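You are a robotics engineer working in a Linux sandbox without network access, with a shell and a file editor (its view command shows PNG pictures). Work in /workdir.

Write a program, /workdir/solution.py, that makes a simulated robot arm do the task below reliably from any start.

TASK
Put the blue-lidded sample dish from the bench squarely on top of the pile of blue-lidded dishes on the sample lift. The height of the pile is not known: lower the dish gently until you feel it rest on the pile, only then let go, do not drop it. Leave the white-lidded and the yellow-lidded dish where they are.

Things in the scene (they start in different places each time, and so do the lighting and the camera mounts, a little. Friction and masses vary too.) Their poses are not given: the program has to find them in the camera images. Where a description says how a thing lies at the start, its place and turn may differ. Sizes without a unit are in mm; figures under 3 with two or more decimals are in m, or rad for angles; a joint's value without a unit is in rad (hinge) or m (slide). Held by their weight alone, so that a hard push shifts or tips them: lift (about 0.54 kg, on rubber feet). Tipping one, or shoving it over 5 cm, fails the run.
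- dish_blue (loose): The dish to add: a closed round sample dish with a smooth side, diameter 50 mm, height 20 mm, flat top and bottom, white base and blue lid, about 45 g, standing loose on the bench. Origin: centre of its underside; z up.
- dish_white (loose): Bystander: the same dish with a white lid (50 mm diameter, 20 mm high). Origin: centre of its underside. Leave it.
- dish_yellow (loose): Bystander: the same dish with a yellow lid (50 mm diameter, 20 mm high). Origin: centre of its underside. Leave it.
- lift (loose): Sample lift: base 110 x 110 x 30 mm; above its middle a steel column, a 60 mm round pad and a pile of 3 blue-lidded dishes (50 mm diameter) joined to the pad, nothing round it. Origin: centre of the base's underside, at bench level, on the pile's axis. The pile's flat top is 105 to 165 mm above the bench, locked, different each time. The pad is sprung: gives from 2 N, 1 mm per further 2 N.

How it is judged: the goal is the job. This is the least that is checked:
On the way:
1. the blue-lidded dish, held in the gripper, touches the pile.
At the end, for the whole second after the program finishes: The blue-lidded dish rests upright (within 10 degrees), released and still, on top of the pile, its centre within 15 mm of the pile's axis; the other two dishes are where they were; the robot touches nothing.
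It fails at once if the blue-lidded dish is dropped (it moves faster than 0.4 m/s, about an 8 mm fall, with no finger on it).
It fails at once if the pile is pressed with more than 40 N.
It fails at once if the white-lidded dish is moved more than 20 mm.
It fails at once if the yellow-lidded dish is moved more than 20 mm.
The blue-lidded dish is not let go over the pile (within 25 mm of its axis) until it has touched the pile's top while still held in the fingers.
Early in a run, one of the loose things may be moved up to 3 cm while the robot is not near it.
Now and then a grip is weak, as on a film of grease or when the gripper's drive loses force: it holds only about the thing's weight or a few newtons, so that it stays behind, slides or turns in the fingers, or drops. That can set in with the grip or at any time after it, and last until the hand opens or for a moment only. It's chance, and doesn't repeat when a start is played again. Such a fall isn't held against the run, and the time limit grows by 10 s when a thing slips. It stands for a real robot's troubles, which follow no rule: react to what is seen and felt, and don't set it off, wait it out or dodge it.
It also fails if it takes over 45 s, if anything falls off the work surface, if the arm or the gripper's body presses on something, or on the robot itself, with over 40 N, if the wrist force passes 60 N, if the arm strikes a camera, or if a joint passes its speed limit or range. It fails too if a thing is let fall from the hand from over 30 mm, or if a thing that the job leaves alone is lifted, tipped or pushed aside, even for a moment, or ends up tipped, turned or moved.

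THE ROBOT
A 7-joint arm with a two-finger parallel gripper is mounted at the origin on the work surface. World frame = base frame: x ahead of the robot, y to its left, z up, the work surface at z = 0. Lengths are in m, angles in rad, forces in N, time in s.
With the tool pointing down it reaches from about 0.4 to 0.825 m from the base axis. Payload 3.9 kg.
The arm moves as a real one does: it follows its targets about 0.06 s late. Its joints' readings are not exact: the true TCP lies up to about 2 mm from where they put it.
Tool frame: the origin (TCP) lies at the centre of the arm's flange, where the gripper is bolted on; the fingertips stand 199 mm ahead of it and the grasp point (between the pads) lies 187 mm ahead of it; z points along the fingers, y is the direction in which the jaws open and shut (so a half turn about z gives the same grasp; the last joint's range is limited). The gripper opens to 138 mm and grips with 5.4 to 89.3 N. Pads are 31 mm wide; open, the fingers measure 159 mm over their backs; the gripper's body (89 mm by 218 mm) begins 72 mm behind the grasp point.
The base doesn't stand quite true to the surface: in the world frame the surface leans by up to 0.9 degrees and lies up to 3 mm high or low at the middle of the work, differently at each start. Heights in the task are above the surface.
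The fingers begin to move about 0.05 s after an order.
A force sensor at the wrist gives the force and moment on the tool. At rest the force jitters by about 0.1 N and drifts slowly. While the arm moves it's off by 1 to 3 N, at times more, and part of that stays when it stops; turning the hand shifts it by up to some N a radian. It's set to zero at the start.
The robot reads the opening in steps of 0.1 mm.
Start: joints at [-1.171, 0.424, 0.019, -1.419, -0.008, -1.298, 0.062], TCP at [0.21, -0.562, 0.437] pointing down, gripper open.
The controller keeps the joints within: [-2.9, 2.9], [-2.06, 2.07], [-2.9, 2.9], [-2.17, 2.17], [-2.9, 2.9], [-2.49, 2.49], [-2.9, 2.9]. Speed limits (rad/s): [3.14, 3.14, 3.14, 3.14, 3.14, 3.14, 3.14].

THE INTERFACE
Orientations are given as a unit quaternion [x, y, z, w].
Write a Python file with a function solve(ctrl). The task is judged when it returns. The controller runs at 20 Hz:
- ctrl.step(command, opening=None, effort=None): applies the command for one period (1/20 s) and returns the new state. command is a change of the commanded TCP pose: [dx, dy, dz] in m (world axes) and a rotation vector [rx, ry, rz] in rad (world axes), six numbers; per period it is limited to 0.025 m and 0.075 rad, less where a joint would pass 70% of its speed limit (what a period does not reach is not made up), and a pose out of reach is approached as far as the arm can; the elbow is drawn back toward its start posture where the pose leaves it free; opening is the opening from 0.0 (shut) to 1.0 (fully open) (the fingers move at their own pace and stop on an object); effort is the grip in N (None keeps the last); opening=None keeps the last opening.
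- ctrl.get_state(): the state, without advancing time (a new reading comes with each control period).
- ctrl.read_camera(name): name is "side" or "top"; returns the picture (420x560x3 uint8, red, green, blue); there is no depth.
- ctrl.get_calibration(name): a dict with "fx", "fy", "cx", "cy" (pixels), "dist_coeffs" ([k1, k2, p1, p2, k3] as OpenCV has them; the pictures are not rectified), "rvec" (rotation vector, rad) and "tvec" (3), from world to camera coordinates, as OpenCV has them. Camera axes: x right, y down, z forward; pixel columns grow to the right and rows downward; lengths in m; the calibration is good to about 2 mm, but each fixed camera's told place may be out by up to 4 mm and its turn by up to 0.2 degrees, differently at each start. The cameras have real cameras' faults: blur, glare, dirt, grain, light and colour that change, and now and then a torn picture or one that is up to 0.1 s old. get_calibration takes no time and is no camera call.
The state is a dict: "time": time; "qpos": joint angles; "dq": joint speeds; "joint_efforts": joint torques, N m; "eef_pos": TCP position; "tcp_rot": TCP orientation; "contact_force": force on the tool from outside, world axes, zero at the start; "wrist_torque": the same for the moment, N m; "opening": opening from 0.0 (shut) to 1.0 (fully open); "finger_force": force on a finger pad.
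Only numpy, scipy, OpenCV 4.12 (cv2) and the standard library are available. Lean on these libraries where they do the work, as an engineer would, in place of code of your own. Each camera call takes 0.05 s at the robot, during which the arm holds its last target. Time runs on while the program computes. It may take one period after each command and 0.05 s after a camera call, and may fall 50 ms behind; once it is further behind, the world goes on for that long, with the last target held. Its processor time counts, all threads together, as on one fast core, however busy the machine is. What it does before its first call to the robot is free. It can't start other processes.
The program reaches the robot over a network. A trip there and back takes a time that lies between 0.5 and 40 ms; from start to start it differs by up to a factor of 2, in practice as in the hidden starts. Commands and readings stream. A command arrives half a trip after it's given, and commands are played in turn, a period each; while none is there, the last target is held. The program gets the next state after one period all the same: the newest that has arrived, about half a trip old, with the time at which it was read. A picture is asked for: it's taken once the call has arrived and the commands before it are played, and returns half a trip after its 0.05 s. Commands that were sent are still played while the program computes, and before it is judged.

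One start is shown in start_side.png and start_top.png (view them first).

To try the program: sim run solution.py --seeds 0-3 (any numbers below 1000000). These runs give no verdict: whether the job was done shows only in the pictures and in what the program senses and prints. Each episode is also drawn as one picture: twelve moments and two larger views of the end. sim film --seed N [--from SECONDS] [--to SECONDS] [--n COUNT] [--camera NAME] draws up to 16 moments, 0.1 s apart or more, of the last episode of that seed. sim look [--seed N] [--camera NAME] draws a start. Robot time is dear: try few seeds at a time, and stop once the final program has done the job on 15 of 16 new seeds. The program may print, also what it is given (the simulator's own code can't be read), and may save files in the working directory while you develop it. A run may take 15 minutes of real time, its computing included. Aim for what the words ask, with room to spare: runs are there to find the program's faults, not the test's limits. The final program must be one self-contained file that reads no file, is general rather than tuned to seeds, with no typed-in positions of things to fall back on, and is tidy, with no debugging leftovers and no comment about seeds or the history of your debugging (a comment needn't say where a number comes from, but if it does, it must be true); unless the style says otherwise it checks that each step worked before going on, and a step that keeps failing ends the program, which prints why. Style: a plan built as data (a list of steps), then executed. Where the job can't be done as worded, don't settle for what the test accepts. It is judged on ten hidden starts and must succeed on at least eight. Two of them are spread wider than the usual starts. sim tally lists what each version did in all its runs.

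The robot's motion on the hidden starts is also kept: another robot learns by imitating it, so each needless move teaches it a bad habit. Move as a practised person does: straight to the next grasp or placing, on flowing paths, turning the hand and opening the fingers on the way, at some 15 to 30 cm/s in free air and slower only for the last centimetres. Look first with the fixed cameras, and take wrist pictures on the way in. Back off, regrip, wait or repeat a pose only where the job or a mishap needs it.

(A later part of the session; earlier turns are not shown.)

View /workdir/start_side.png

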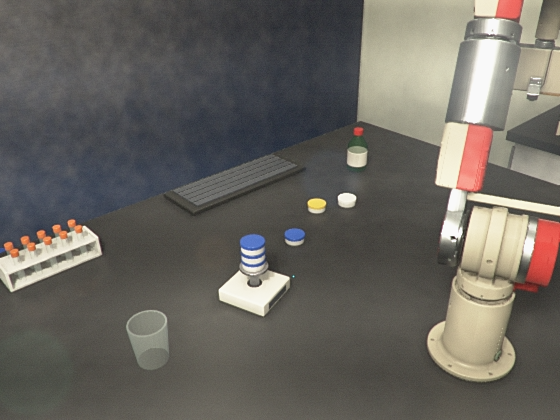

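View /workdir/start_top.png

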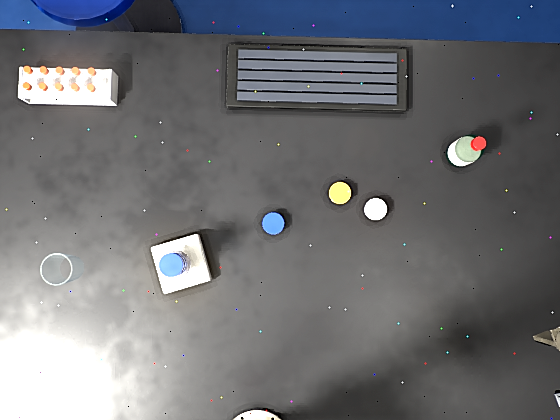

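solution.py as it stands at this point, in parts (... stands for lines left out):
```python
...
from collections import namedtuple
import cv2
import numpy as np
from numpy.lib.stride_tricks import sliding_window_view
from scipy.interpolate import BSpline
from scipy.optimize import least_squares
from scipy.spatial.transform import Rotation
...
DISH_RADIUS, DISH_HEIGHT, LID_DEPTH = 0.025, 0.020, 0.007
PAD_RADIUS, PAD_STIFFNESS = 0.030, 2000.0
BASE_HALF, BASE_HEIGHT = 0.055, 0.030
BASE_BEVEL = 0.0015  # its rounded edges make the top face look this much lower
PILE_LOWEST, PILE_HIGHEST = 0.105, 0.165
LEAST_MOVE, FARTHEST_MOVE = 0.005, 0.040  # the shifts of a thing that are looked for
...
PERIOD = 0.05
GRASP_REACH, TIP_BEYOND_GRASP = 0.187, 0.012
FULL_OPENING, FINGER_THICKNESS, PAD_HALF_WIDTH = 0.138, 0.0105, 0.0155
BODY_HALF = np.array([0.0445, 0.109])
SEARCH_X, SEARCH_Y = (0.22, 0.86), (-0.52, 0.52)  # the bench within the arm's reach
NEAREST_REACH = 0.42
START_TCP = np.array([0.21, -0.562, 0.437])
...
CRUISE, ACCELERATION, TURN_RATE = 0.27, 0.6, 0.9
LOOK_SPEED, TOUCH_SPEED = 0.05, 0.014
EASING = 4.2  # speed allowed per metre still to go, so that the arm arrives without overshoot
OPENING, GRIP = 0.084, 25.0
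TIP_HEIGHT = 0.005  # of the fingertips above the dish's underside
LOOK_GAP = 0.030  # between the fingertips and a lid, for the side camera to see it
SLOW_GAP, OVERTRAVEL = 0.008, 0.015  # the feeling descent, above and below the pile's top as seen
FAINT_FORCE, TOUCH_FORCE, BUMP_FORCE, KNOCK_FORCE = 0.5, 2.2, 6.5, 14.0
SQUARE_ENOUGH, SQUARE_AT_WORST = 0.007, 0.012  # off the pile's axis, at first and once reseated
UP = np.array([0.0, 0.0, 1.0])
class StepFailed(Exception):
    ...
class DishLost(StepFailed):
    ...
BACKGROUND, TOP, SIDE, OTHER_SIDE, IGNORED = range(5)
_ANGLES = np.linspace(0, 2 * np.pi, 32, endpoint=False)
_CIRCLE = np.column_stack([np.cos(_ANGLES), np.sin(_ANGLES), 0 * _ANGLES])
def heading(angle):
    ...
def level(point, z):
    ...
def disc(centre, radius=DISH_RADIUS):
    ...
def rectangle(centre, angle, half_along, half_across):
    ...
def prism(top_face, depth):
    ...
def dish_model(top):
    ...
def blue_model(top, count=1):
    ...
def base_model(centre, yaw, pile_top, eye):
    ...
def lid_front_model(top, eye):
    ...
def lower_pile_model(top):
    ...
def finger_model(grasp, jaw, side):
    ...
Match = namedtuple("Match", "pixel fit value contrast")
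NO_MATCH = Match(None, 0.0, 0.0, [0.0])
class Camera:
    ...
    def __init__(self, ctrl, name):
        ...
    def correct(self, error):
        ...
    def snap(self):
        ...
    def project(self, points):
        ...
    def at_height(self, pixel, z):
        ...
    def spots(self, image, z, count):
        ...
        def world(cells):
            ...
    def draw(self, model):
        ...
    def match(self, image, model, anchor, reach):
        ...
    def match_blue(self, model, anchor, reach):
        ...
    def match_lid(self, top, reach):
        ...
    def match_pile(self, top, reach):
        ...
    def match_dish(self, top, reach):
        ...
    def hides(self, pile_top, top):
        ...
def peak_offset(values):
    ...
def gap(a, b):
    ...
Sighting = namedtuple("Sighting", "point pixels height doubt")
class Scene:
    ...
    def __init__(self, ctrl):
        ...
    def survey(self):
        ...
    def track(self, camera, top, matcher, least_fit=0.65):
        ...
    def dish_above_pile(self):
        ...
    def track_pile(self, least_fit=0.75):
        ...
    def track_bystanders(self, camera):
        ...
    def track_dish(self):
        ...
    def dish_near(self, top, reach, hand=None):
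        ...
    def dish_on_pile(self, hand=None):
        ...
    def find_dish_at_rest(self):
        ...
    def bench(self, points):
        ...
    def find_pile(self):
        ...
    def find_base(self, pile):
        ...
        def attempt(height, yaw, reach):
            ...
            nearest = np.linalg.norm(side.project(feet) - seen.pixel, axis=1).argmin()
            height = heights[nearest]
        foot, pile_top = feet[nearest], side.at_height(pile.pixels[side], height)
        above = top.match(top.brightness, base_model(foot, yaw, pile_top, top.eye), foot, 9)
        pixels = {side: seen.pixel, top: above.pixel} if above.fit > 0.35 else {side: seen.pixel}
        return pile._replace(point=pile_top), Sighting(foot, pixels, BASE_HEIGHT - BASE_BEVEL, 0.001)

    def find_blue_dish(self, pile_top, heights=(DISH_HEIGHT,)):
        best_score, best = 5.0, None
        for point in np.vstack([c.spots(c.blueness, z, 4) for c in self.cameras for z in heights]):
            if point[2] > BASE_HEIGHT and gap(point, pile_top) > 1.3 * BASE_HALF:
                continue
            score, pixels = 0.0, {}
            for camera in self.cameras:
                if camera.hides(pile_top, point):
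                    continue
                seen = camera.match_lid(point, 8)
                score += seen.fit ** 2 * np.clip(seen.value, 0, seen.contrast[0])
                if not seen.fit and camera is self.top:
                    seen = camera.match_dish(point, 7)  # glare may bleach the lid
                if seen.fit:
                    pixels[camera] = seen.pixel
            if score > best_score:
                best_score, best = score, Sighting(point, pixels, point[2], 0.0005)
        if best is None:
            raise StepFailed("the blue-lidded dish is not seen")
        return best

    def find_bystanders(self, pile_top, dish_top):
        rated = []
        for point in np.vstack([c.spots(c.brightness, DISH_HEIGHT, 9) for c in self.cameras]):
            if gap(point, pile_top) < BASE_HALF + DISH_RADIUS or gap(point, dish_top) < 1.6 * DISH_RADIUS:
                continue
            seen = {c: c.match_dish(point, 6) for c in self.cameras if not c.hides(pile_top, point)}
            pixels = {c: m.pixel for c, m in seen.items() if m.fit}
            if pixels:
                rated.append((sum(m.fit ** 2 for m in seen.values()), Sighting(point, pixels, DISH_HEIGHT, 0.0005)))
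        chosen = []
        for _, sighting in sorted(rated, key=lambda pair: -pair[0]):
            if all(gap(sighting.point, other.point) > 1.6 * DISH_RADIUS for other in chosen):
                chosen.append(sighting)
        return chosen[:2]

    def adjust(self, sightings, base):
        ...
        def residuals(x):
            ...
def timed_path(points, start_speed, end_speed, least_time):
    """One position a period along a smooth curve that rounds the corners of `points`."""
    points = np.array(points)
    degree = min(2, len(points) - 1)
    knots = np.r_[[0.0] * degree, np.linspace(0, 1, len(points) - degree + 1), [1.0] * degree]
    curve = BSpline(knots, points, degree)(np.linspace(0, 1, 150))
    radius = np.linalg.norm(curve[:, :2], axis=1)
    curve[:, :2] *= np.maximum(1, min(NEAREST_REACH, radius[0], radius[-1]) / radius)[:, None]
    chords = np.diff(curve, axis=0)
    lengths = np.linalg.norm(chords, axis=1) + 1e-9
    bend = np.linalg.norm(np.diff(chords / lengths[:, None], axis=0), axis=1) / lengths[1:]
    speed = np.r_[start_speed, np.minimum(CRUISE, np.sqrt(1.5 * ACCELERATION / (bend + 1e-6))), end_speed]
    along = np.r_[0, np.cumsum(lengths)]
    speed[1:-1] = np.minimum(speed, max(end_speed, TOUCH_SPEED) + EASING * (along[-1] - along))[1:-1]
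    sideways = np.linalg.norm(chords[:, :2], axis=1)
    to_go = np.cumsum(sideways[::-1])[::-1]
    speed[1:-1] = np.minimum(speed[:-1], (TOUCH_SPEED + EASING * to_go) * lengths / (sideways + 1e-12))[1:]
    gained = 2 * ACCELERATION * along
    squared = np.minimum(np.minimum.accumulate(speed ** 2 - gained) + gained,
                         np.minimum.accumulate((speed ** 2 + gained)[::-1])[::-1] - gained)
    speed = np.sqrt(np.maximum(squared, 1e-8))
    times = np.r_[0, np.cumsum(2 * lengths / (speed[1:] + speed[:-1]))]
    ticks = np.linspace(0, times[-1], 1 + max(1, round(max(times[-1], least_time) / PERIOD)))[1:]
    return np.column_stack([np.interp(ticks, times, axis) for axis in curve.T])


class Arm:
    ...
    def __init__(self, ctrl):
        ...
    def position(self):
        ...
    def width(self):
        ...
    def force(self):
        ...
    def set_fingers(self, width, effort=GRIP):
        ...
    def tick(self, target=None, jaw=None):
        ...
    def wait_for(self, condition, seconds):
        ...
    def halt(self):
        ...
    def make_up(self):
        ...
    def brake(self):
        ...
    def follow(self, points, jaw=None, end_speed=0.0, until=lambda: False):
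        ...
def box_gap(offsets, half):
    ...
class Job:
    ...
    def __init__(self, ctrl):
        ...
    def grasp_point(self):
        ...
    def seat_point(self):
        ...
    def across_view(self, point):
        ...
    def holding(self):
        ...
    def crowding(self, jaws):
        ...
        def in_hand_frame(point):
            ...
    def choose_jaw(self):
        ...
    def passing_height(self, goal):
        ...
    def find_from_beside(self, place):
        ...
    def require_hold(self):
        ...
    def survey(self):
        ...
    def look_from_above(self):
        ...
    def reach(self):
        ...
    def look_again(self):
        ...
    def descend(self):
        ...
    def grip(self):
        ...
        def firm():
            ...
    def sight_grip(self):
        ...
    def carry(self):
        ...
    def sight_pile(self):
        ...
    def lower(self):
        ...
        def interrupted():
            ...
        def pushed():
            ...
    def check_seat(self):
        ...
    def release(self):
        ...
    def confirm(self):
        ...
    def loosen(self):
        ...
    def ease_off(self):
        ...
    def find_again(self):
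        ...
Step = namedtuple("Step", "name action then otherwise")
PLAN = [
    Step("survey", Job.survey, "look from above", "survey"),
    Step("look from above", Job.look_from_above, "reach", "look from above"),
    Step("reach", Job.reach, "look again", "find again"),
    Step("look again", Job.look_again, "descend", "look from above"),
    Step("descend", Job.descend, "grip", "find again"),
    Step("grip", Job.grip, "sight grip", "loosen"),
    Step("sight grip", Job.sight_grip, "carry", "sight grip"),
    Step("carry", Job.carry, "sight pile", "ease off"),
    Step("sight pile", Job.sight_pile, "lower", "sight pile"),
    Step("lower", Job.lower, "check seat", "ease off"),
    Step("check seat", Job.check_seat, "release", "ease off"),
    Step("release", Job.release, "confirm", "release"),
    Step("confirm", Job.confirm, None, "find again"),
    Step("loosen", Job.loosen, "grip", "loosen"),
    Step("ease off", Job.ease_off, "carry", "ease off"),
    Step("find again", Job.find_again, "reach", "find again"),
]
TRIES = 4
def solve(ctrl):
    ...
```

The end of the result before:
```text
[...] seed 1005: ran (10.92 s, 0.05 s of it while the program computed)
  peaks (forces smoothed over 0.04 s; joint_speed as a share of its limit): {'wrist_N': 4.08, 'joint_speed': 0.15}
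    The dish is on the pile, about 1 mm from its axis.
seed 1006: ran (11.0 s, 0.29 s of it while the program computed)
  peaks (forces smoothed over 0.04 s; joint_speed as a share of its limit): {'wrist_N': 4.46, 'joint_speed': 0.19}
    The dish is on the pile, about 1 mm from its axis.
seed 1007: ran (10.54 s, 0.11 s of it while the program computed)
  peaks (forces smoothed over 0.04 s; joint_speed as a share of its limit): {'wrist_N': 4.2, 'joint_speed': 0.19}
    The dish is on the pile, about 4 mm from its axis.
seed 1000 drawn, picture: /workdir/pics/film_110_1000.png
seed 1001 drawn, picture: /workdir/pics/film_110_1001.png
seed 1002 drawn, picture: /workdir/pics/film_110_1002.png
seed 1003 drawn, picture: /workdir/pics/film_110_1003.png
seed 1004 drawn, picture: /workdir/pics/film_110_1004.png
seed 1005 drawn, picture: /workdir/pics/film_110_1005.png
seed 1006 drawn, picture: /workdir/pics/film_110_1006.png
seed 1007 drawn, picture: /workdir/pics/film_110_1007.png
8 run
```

```bash
cd /workdir; cat > ends.py <<'E'
import sys,glob,cv2,numpy as np
T=[]
for s in sys.argv[1:]:
    f=sorted(glob.glob(f'pics/film_*_{s}.png'),key=lambda f:int(f.split('_')[1]))[-1];im=cv2.imread(f)
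    t=cv2.resize(im[810:1020,670:1030],None,fx=1.8,fy=1.8,interpolation=cv2.INTER_CUBIC);cv2.putText(t,s,(3,16),0,.6,(0,255,255))
    t[-126:,-216:]=cv2.resize(im[67:172,35:215],(216,126));T.append(t)
while len(T)%3:T.append(T[0]*0)
cv2.imwrite('v.png',np.vstack([np.hstack(T[i:i+3]) for i in range(0,len(T),3)]))
E
python3 ends.py $(seq 1000 1007)
```

View /workdir/v.png

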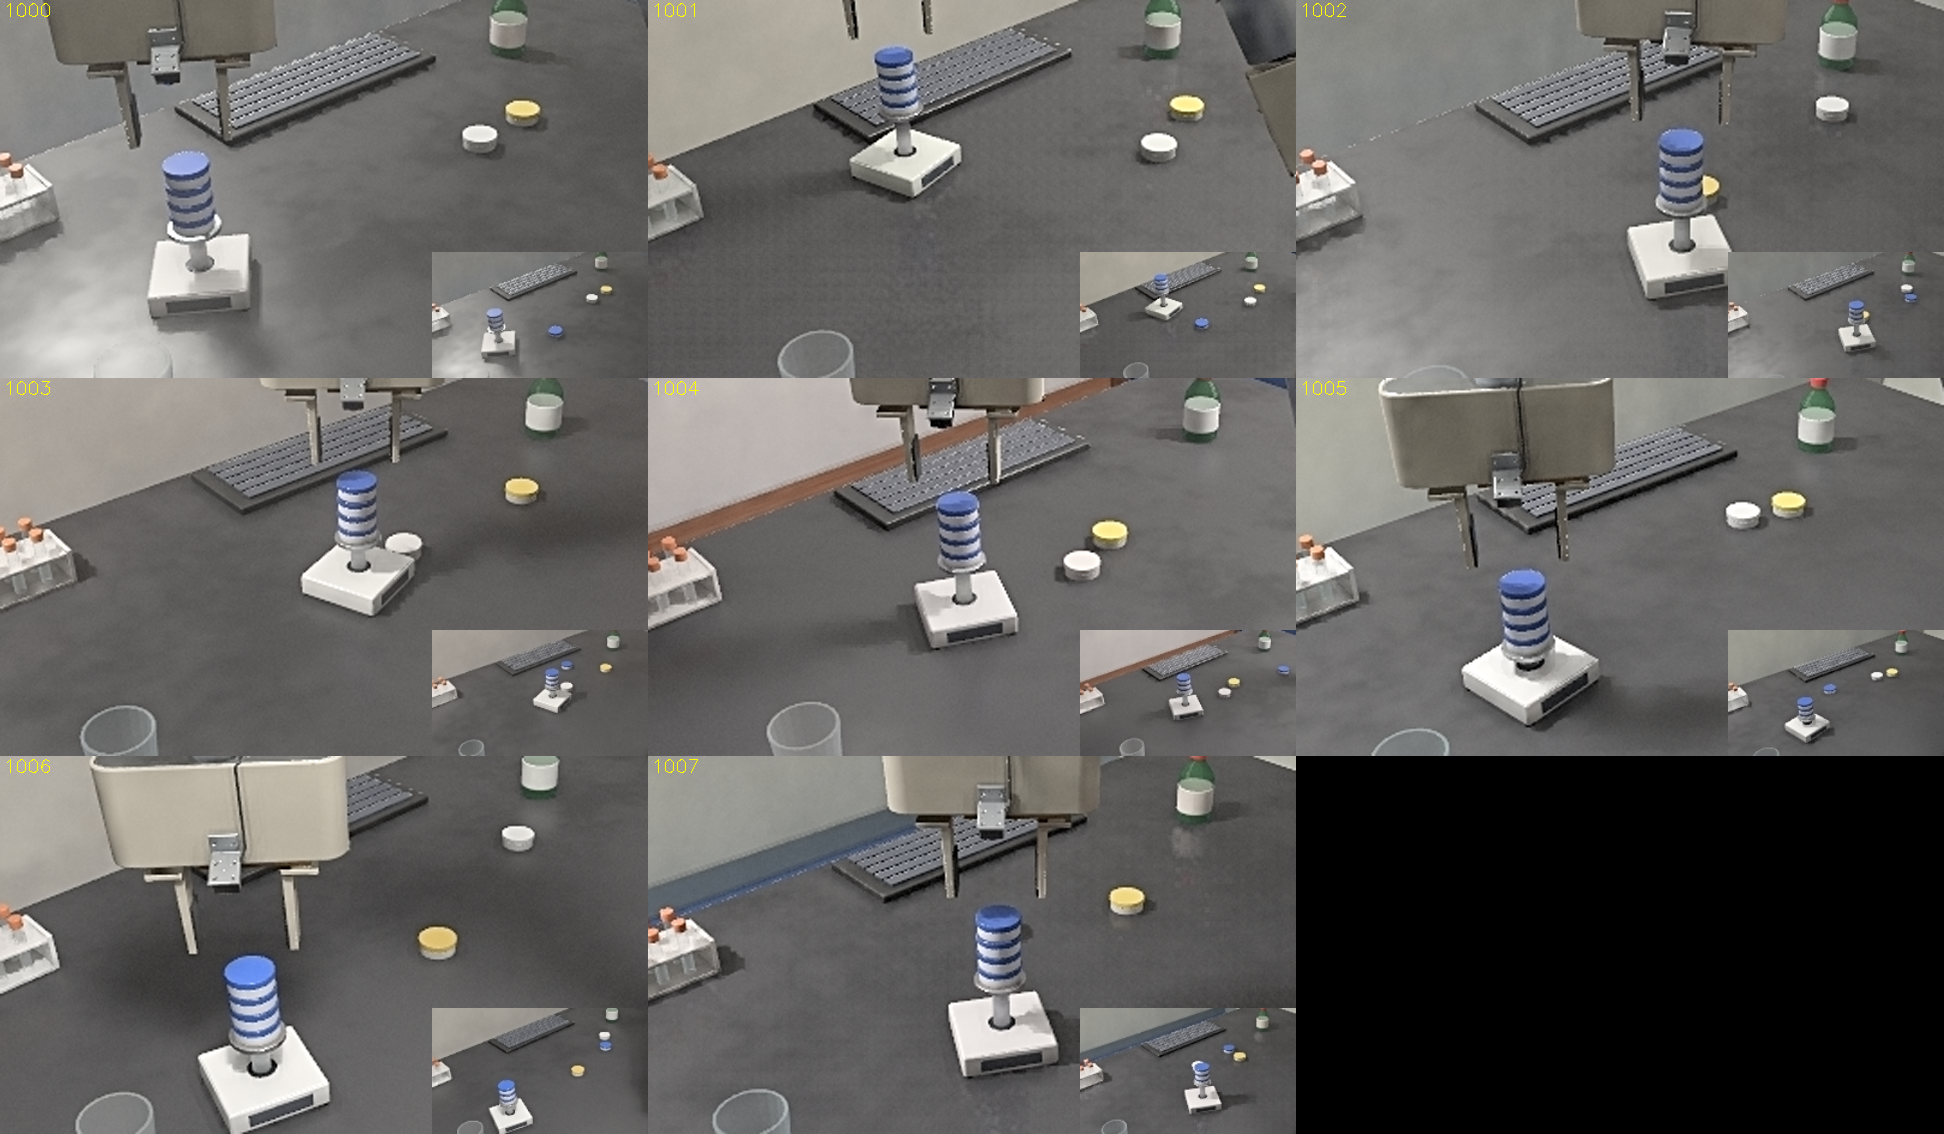

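```bash
cd /workdir; python3 - <<'E'
s=open('solution.py').read()
def rep(a,b):
    global s
    assert a in s,a
    s=s.replace(a,b)
rep('''1.3 * BASE_HALF:
                continue
''','''1.3 * BASE_HALF:
                continue
            if any(gap(point, other) < DISH_RADIUS for other in self.bystanders):
                continue
''')
rep('''heights=(DISH_HEIGHT,)):
''','''heights=(DISH_HEIGHT,)):
        """The bluest lid at one of the heights that is neither the pile nor a known bystander."""
''')
rep('''    def find_bystanders(self, pile_top, dish_top):
''','''    def find_bystanders(self, pile_top, dish_top):
        """The two other things on the bench that look most like dishes."""
''')
rep('''    chords = np.diff''','''
    # Speed limits: in the bends, near the end, and near the end of the level travel.
    chords = np.diff''')
rep('''    gained = 2 *''','''
    # The fastest profile under these limits that the acceleration allows.
    gained = 2 *''')
open('solution.py','w').write(s)
E
for r in 2000-2007 2008-2015; do sim run solution.py --seeds $r | grep -v "printed:\|drawn" | sed 's/peaks.*: {/{/'; done; python3 ends.py $(seq 2000 2008); cp v.png v1.png; python3 ends.py $(seq 2009 2015)
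```

View /workdir/v1.png

View /workdir/v.png

```text
seed 2000: ran (10.47 s)
  {'wrist_N': 4.33, 'joint_speed': 0.15}
    The dish is on the pile, about 2 mm from its axis.
seed 2001: ran (11.38 s, 0.14 s of it while the program computed)
  {'wrist_N': 4.15, 'joint_speed': 0.26}
    look again: things have moved
    The dish is on the pile, about 4 mm from its axis.
seed 2002: ran (11.4 s)
  {'wrist_N': 3.82, 'joint_speed': 0.15}
    look again: things have moved
    The dish is on the pile, about 1 mm from its axis.
seed 2003: ran (10.58 s)
  {'wrist_N': 4.45, 'joint_speed': 0.16}
    The dish is on the pile, about 3 mm from its axis.
seed 2004: ran (10.07 s)
  {'wrist_N': 4.06, 'joint_speed': 0.21}
    The dish is on the pile, about 1 mm from its axis.
seed 2005: ran (10.57 s, 0.12 s of it while the program computed)
  {'wrist_N': 4.03, 'joint_speed': 0.17}
    The dish is on the pile, about 5 mm from its axis.
seed 2006: ran (10.6 s, 0.1 s of it while the program computed)
  {'wrist_N': 4.04, 'joint_speed': 0.17}
    The dish is on the pile, about 4 mm from its axis.
seed 2007: ran (10.52 s, 0.05 s of it while the program computed)
  {'wrist_N': 4.17, 'joint_speed': 0.19}
    The dish is on the pile, about 3 mm from its axis.
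8 run
seed 2008: ran (10.0 s, 0.06 s of it while the program computed)
  {'wrist_N': 4.27, 'joint_speed': 0.22}
    The dish is on the pile, about 2 mm from its axis.
seed 2009: ran (10.61 s)
  {'wrist_N': 4.68, 'joint_speed': 0.2}
    The dish is on the pile, about 1 mm from its axis.
seed 2010: ran (10.61 s, 0.06 s of it while the program computed)
  {'wrist_N': 4.11, 'joint_speed': 0.17}
    The dish is on the pile, about 1 mm from its axis.
seed 2011: ran (10.89 s, 0.13 s of it while the program computed)
  {'wrist_N': 3.79, 'joint_speed': 0.21}
    look again: things have moved
    The dish is on the pile, about 1 mm from its axis.
seed 2012: ran (11.6 s, 0.12 s of it while the program computed)
  {'wrist_N': 4.21, 'joint_speed': 0.19}
    look again: things have moved
    The dish is on the pile, about 2 mm from its axis.
seed 2013: ran (10.14 s)
  {'wrist_N': 3.99, 'joint_speed': 0.19}
    The dish is on the pile, about 3 mm from its axis.
seed 2014: ran (10.75 s, 0.1 s of it while the program computed)
  {'wrist_N': 3.53, 'joint_speed': 0.24}
    The dish is on the pile, about 4 mm from its axis.
seed 2015: ran (10.08 s, 0.07 s of it while the program computed)
  {'wrist_N': 4.44, 'joint_speed': 0.2}
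    The dish is on the pile, about 2 mm from its axis.
8 run
```

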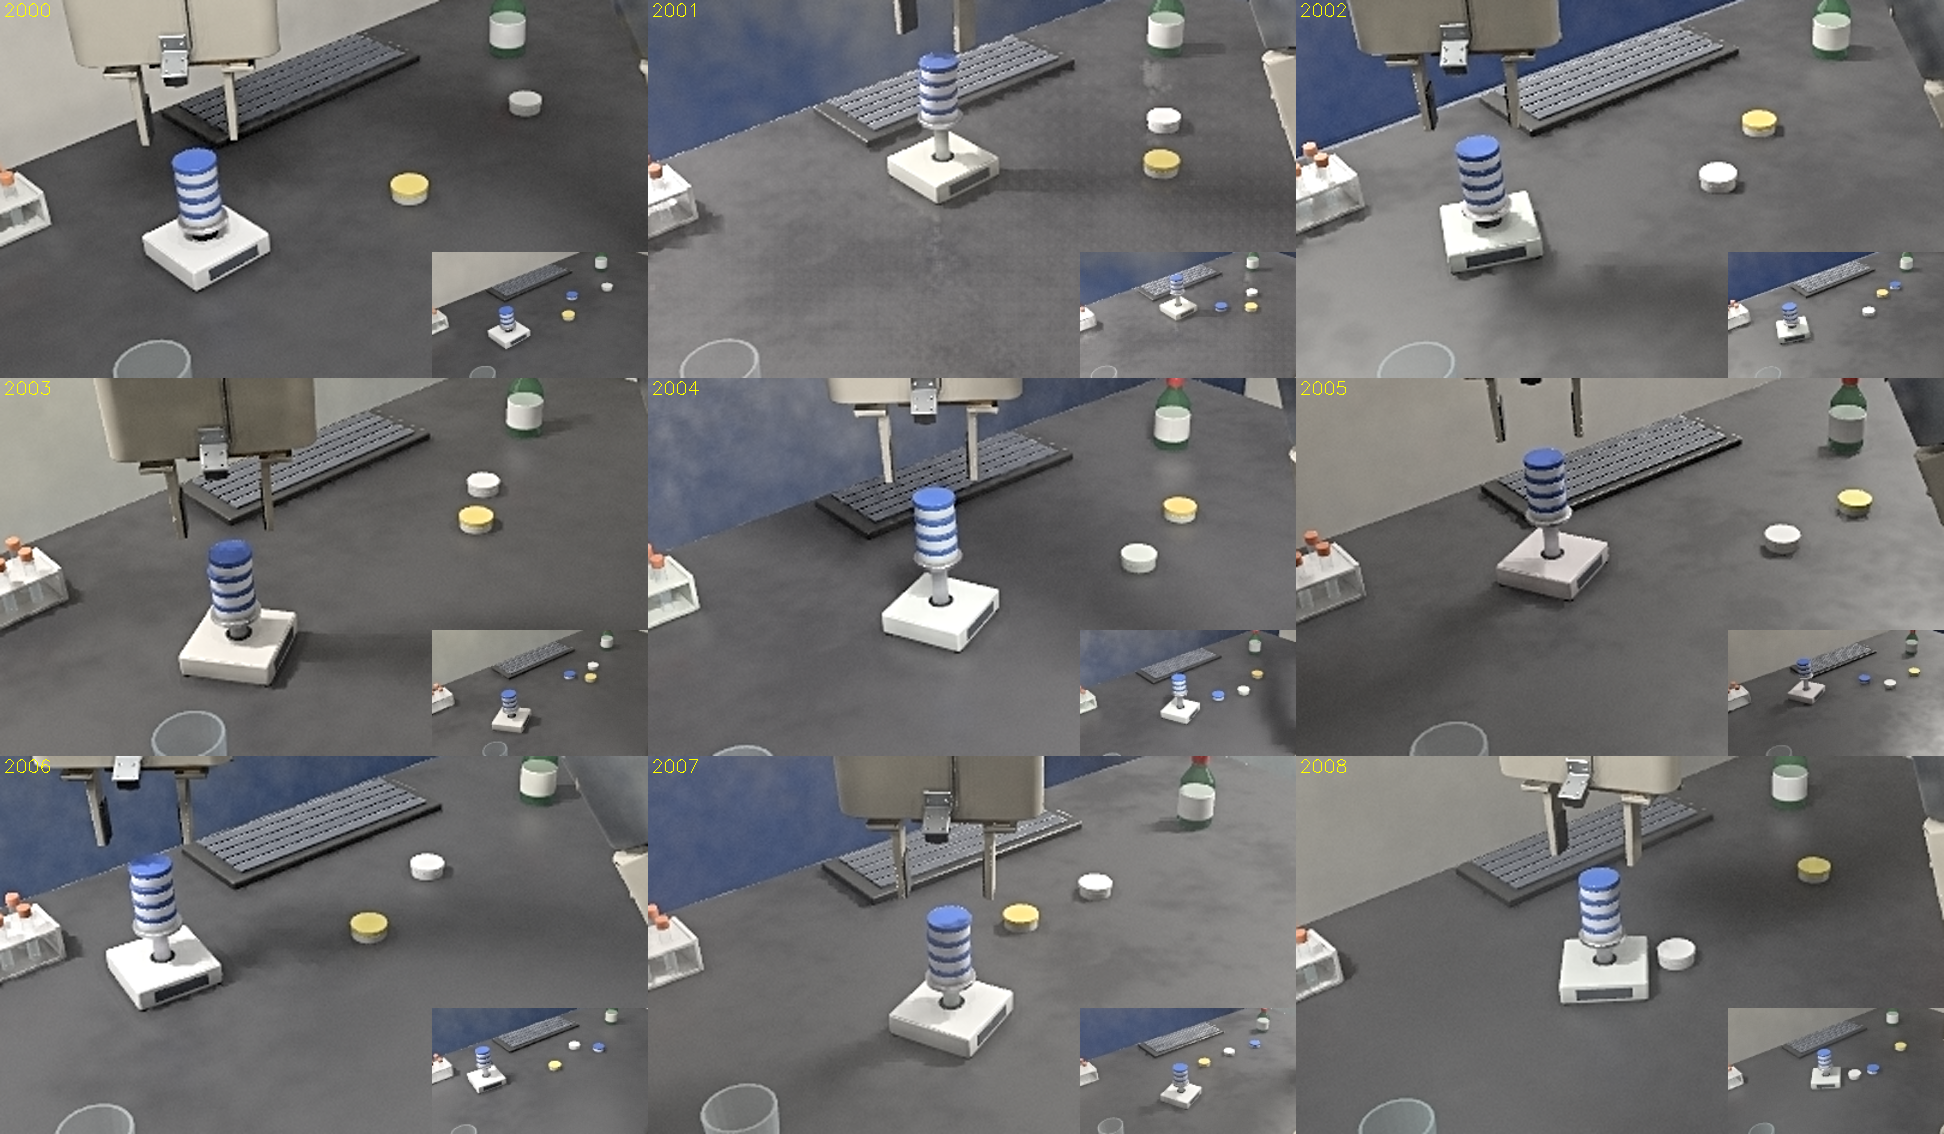

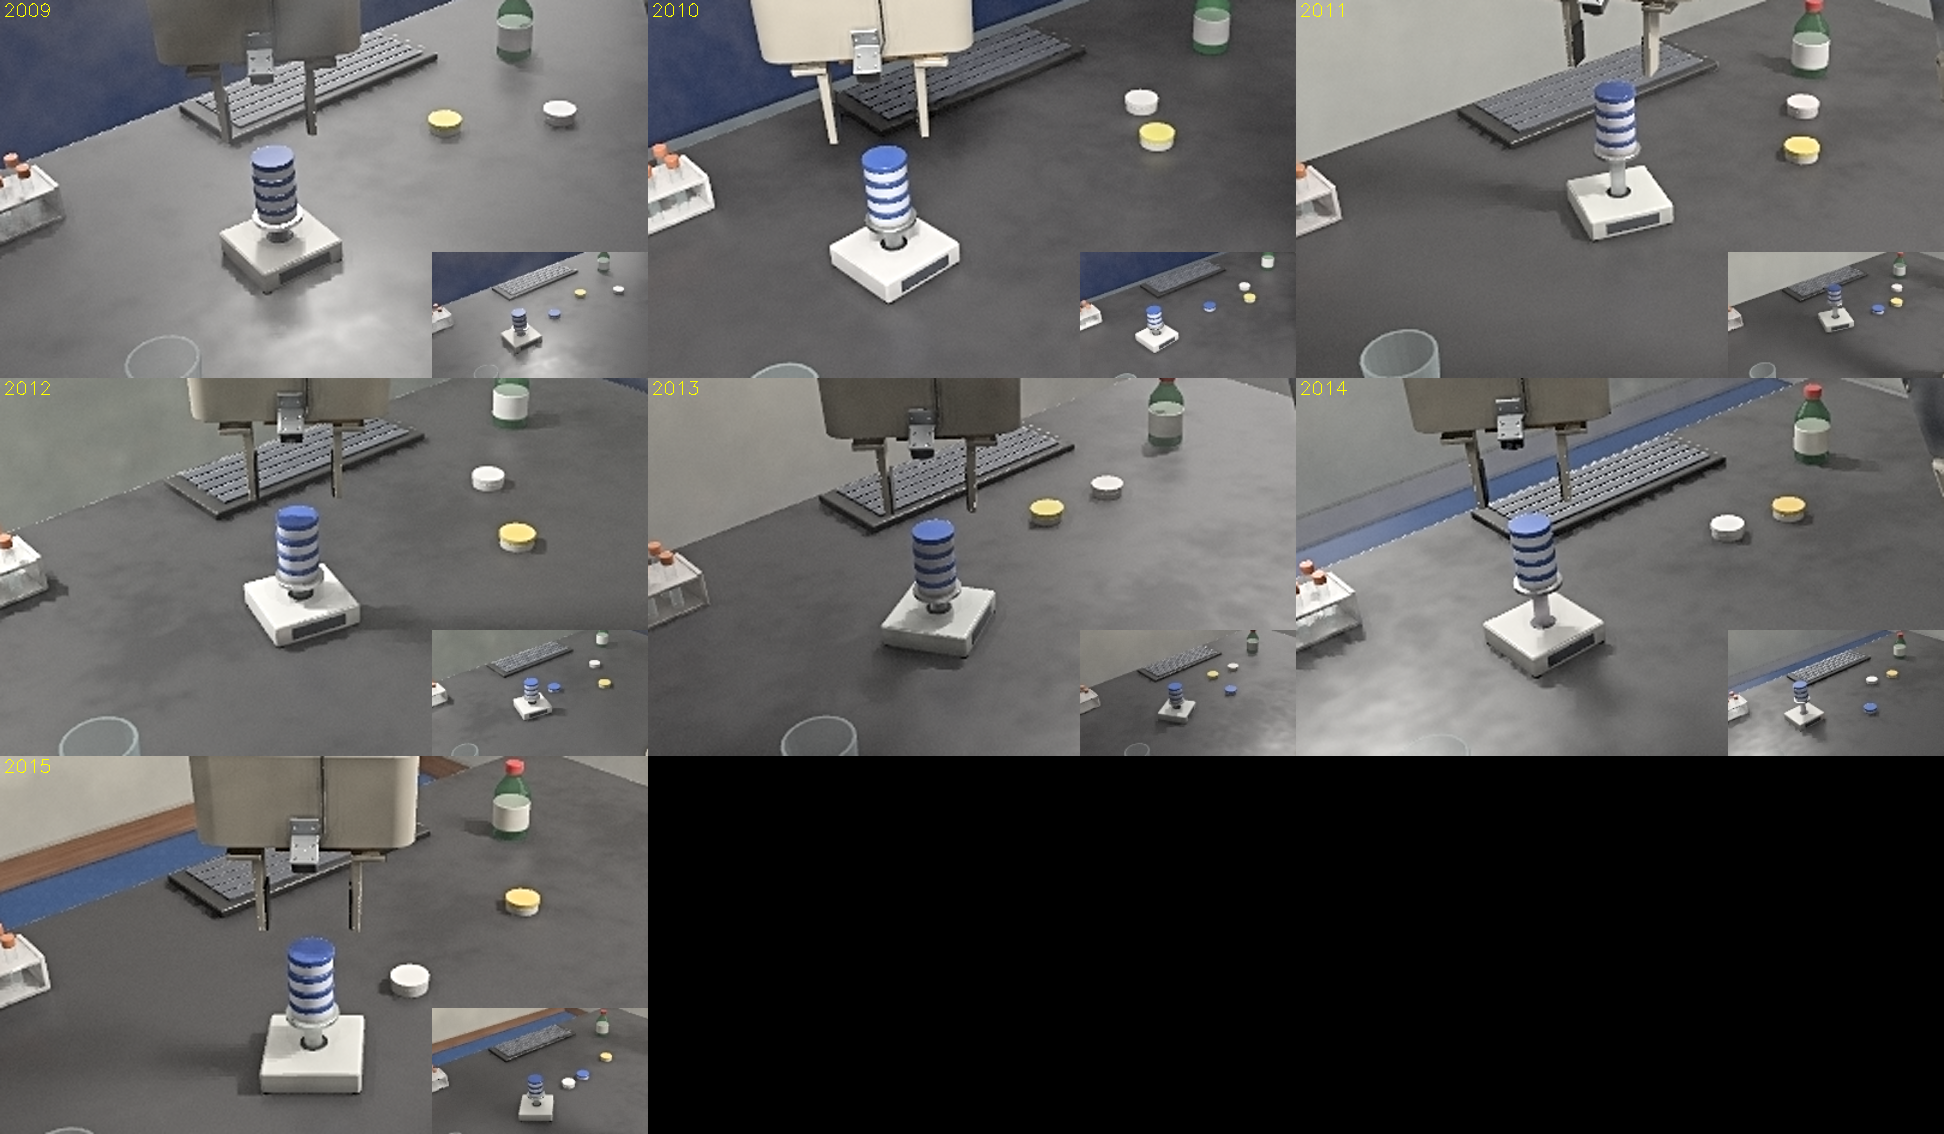

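```bash
cd /workdir; sim tally | tail -25; grep -niE "seed|debug|pickle|open\(" solution.py; wc -l solution.py
```

```text
versions 1-2: 68 runs
version 3, probe2.py: 1 runs, on seeds 2; peak wrist force 3 N, highest fall 0 mm, largest shift of a thing to be left alone 0 mm
version 4, dev.py: 3 runs, on seeds 0-2; peak wrist force 6 N, highest fall 0 mm, largest shift of a thing to be left alone 0 mm
version 5, dev.py: 6 runs, on seeds 10-15; peak wrist force 5 N, highest fall 0 mm, largest shift of a thing to be left alone 0 mm
version 6, dev.py: 8 runs, on seeds 2,14,18,25-29; peak wrist force 16 N, highest fall 0 mm, largest shift of a thing to be left alone 0 mm
version 7, dev.py: 7 runs, on seeds 28,55-56,60,64,76,79; peak wrist force 4 N, highest fall 0 mm, largest shift of a thing to be left alone 0 mm
version 8, dev.py: 5 runs, on seeds 42,56,60,76,79; peak wrist force 4 N, highest fall 0 mm, largest shift of a thing to be left alone 0 mm
version 9, dev.py: 1 runs, on seeds 19; peak wrist force 42 N, highest fall 0 mm, largest shift of a thing to be left alone 0 mm
version 10, dev.py: 1 runs, on seeds 23; peak wrist force 13 N, highest fall 0 mm, largest shift of a thing to be left alone 0 mm
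version 11, dev.py: 1 runs, on seeds 26; peak wrist force 4 N, highest fall 0 mm, largest shift of a thing to be left alone 0 mm
version 12, dev.py: 1 runs, on seeds 19; peak wrist force 6 N, highest fall 0 mm, largest shift of a thing to be left alone 0 mm
version 13, solution.py: 8 runs, on seeds 1000-1007; peak wrist force 4 N, highest fall 0 mm, largest shift of a thing to be left alone 0 mm
version 14, solution.py as it stands: 16 runs, on seeds 2000-2015; peak wrist force 5 N, highest fall 0 mm, largest shift of a thing to be left alone 0 mm
912 solution.py
```

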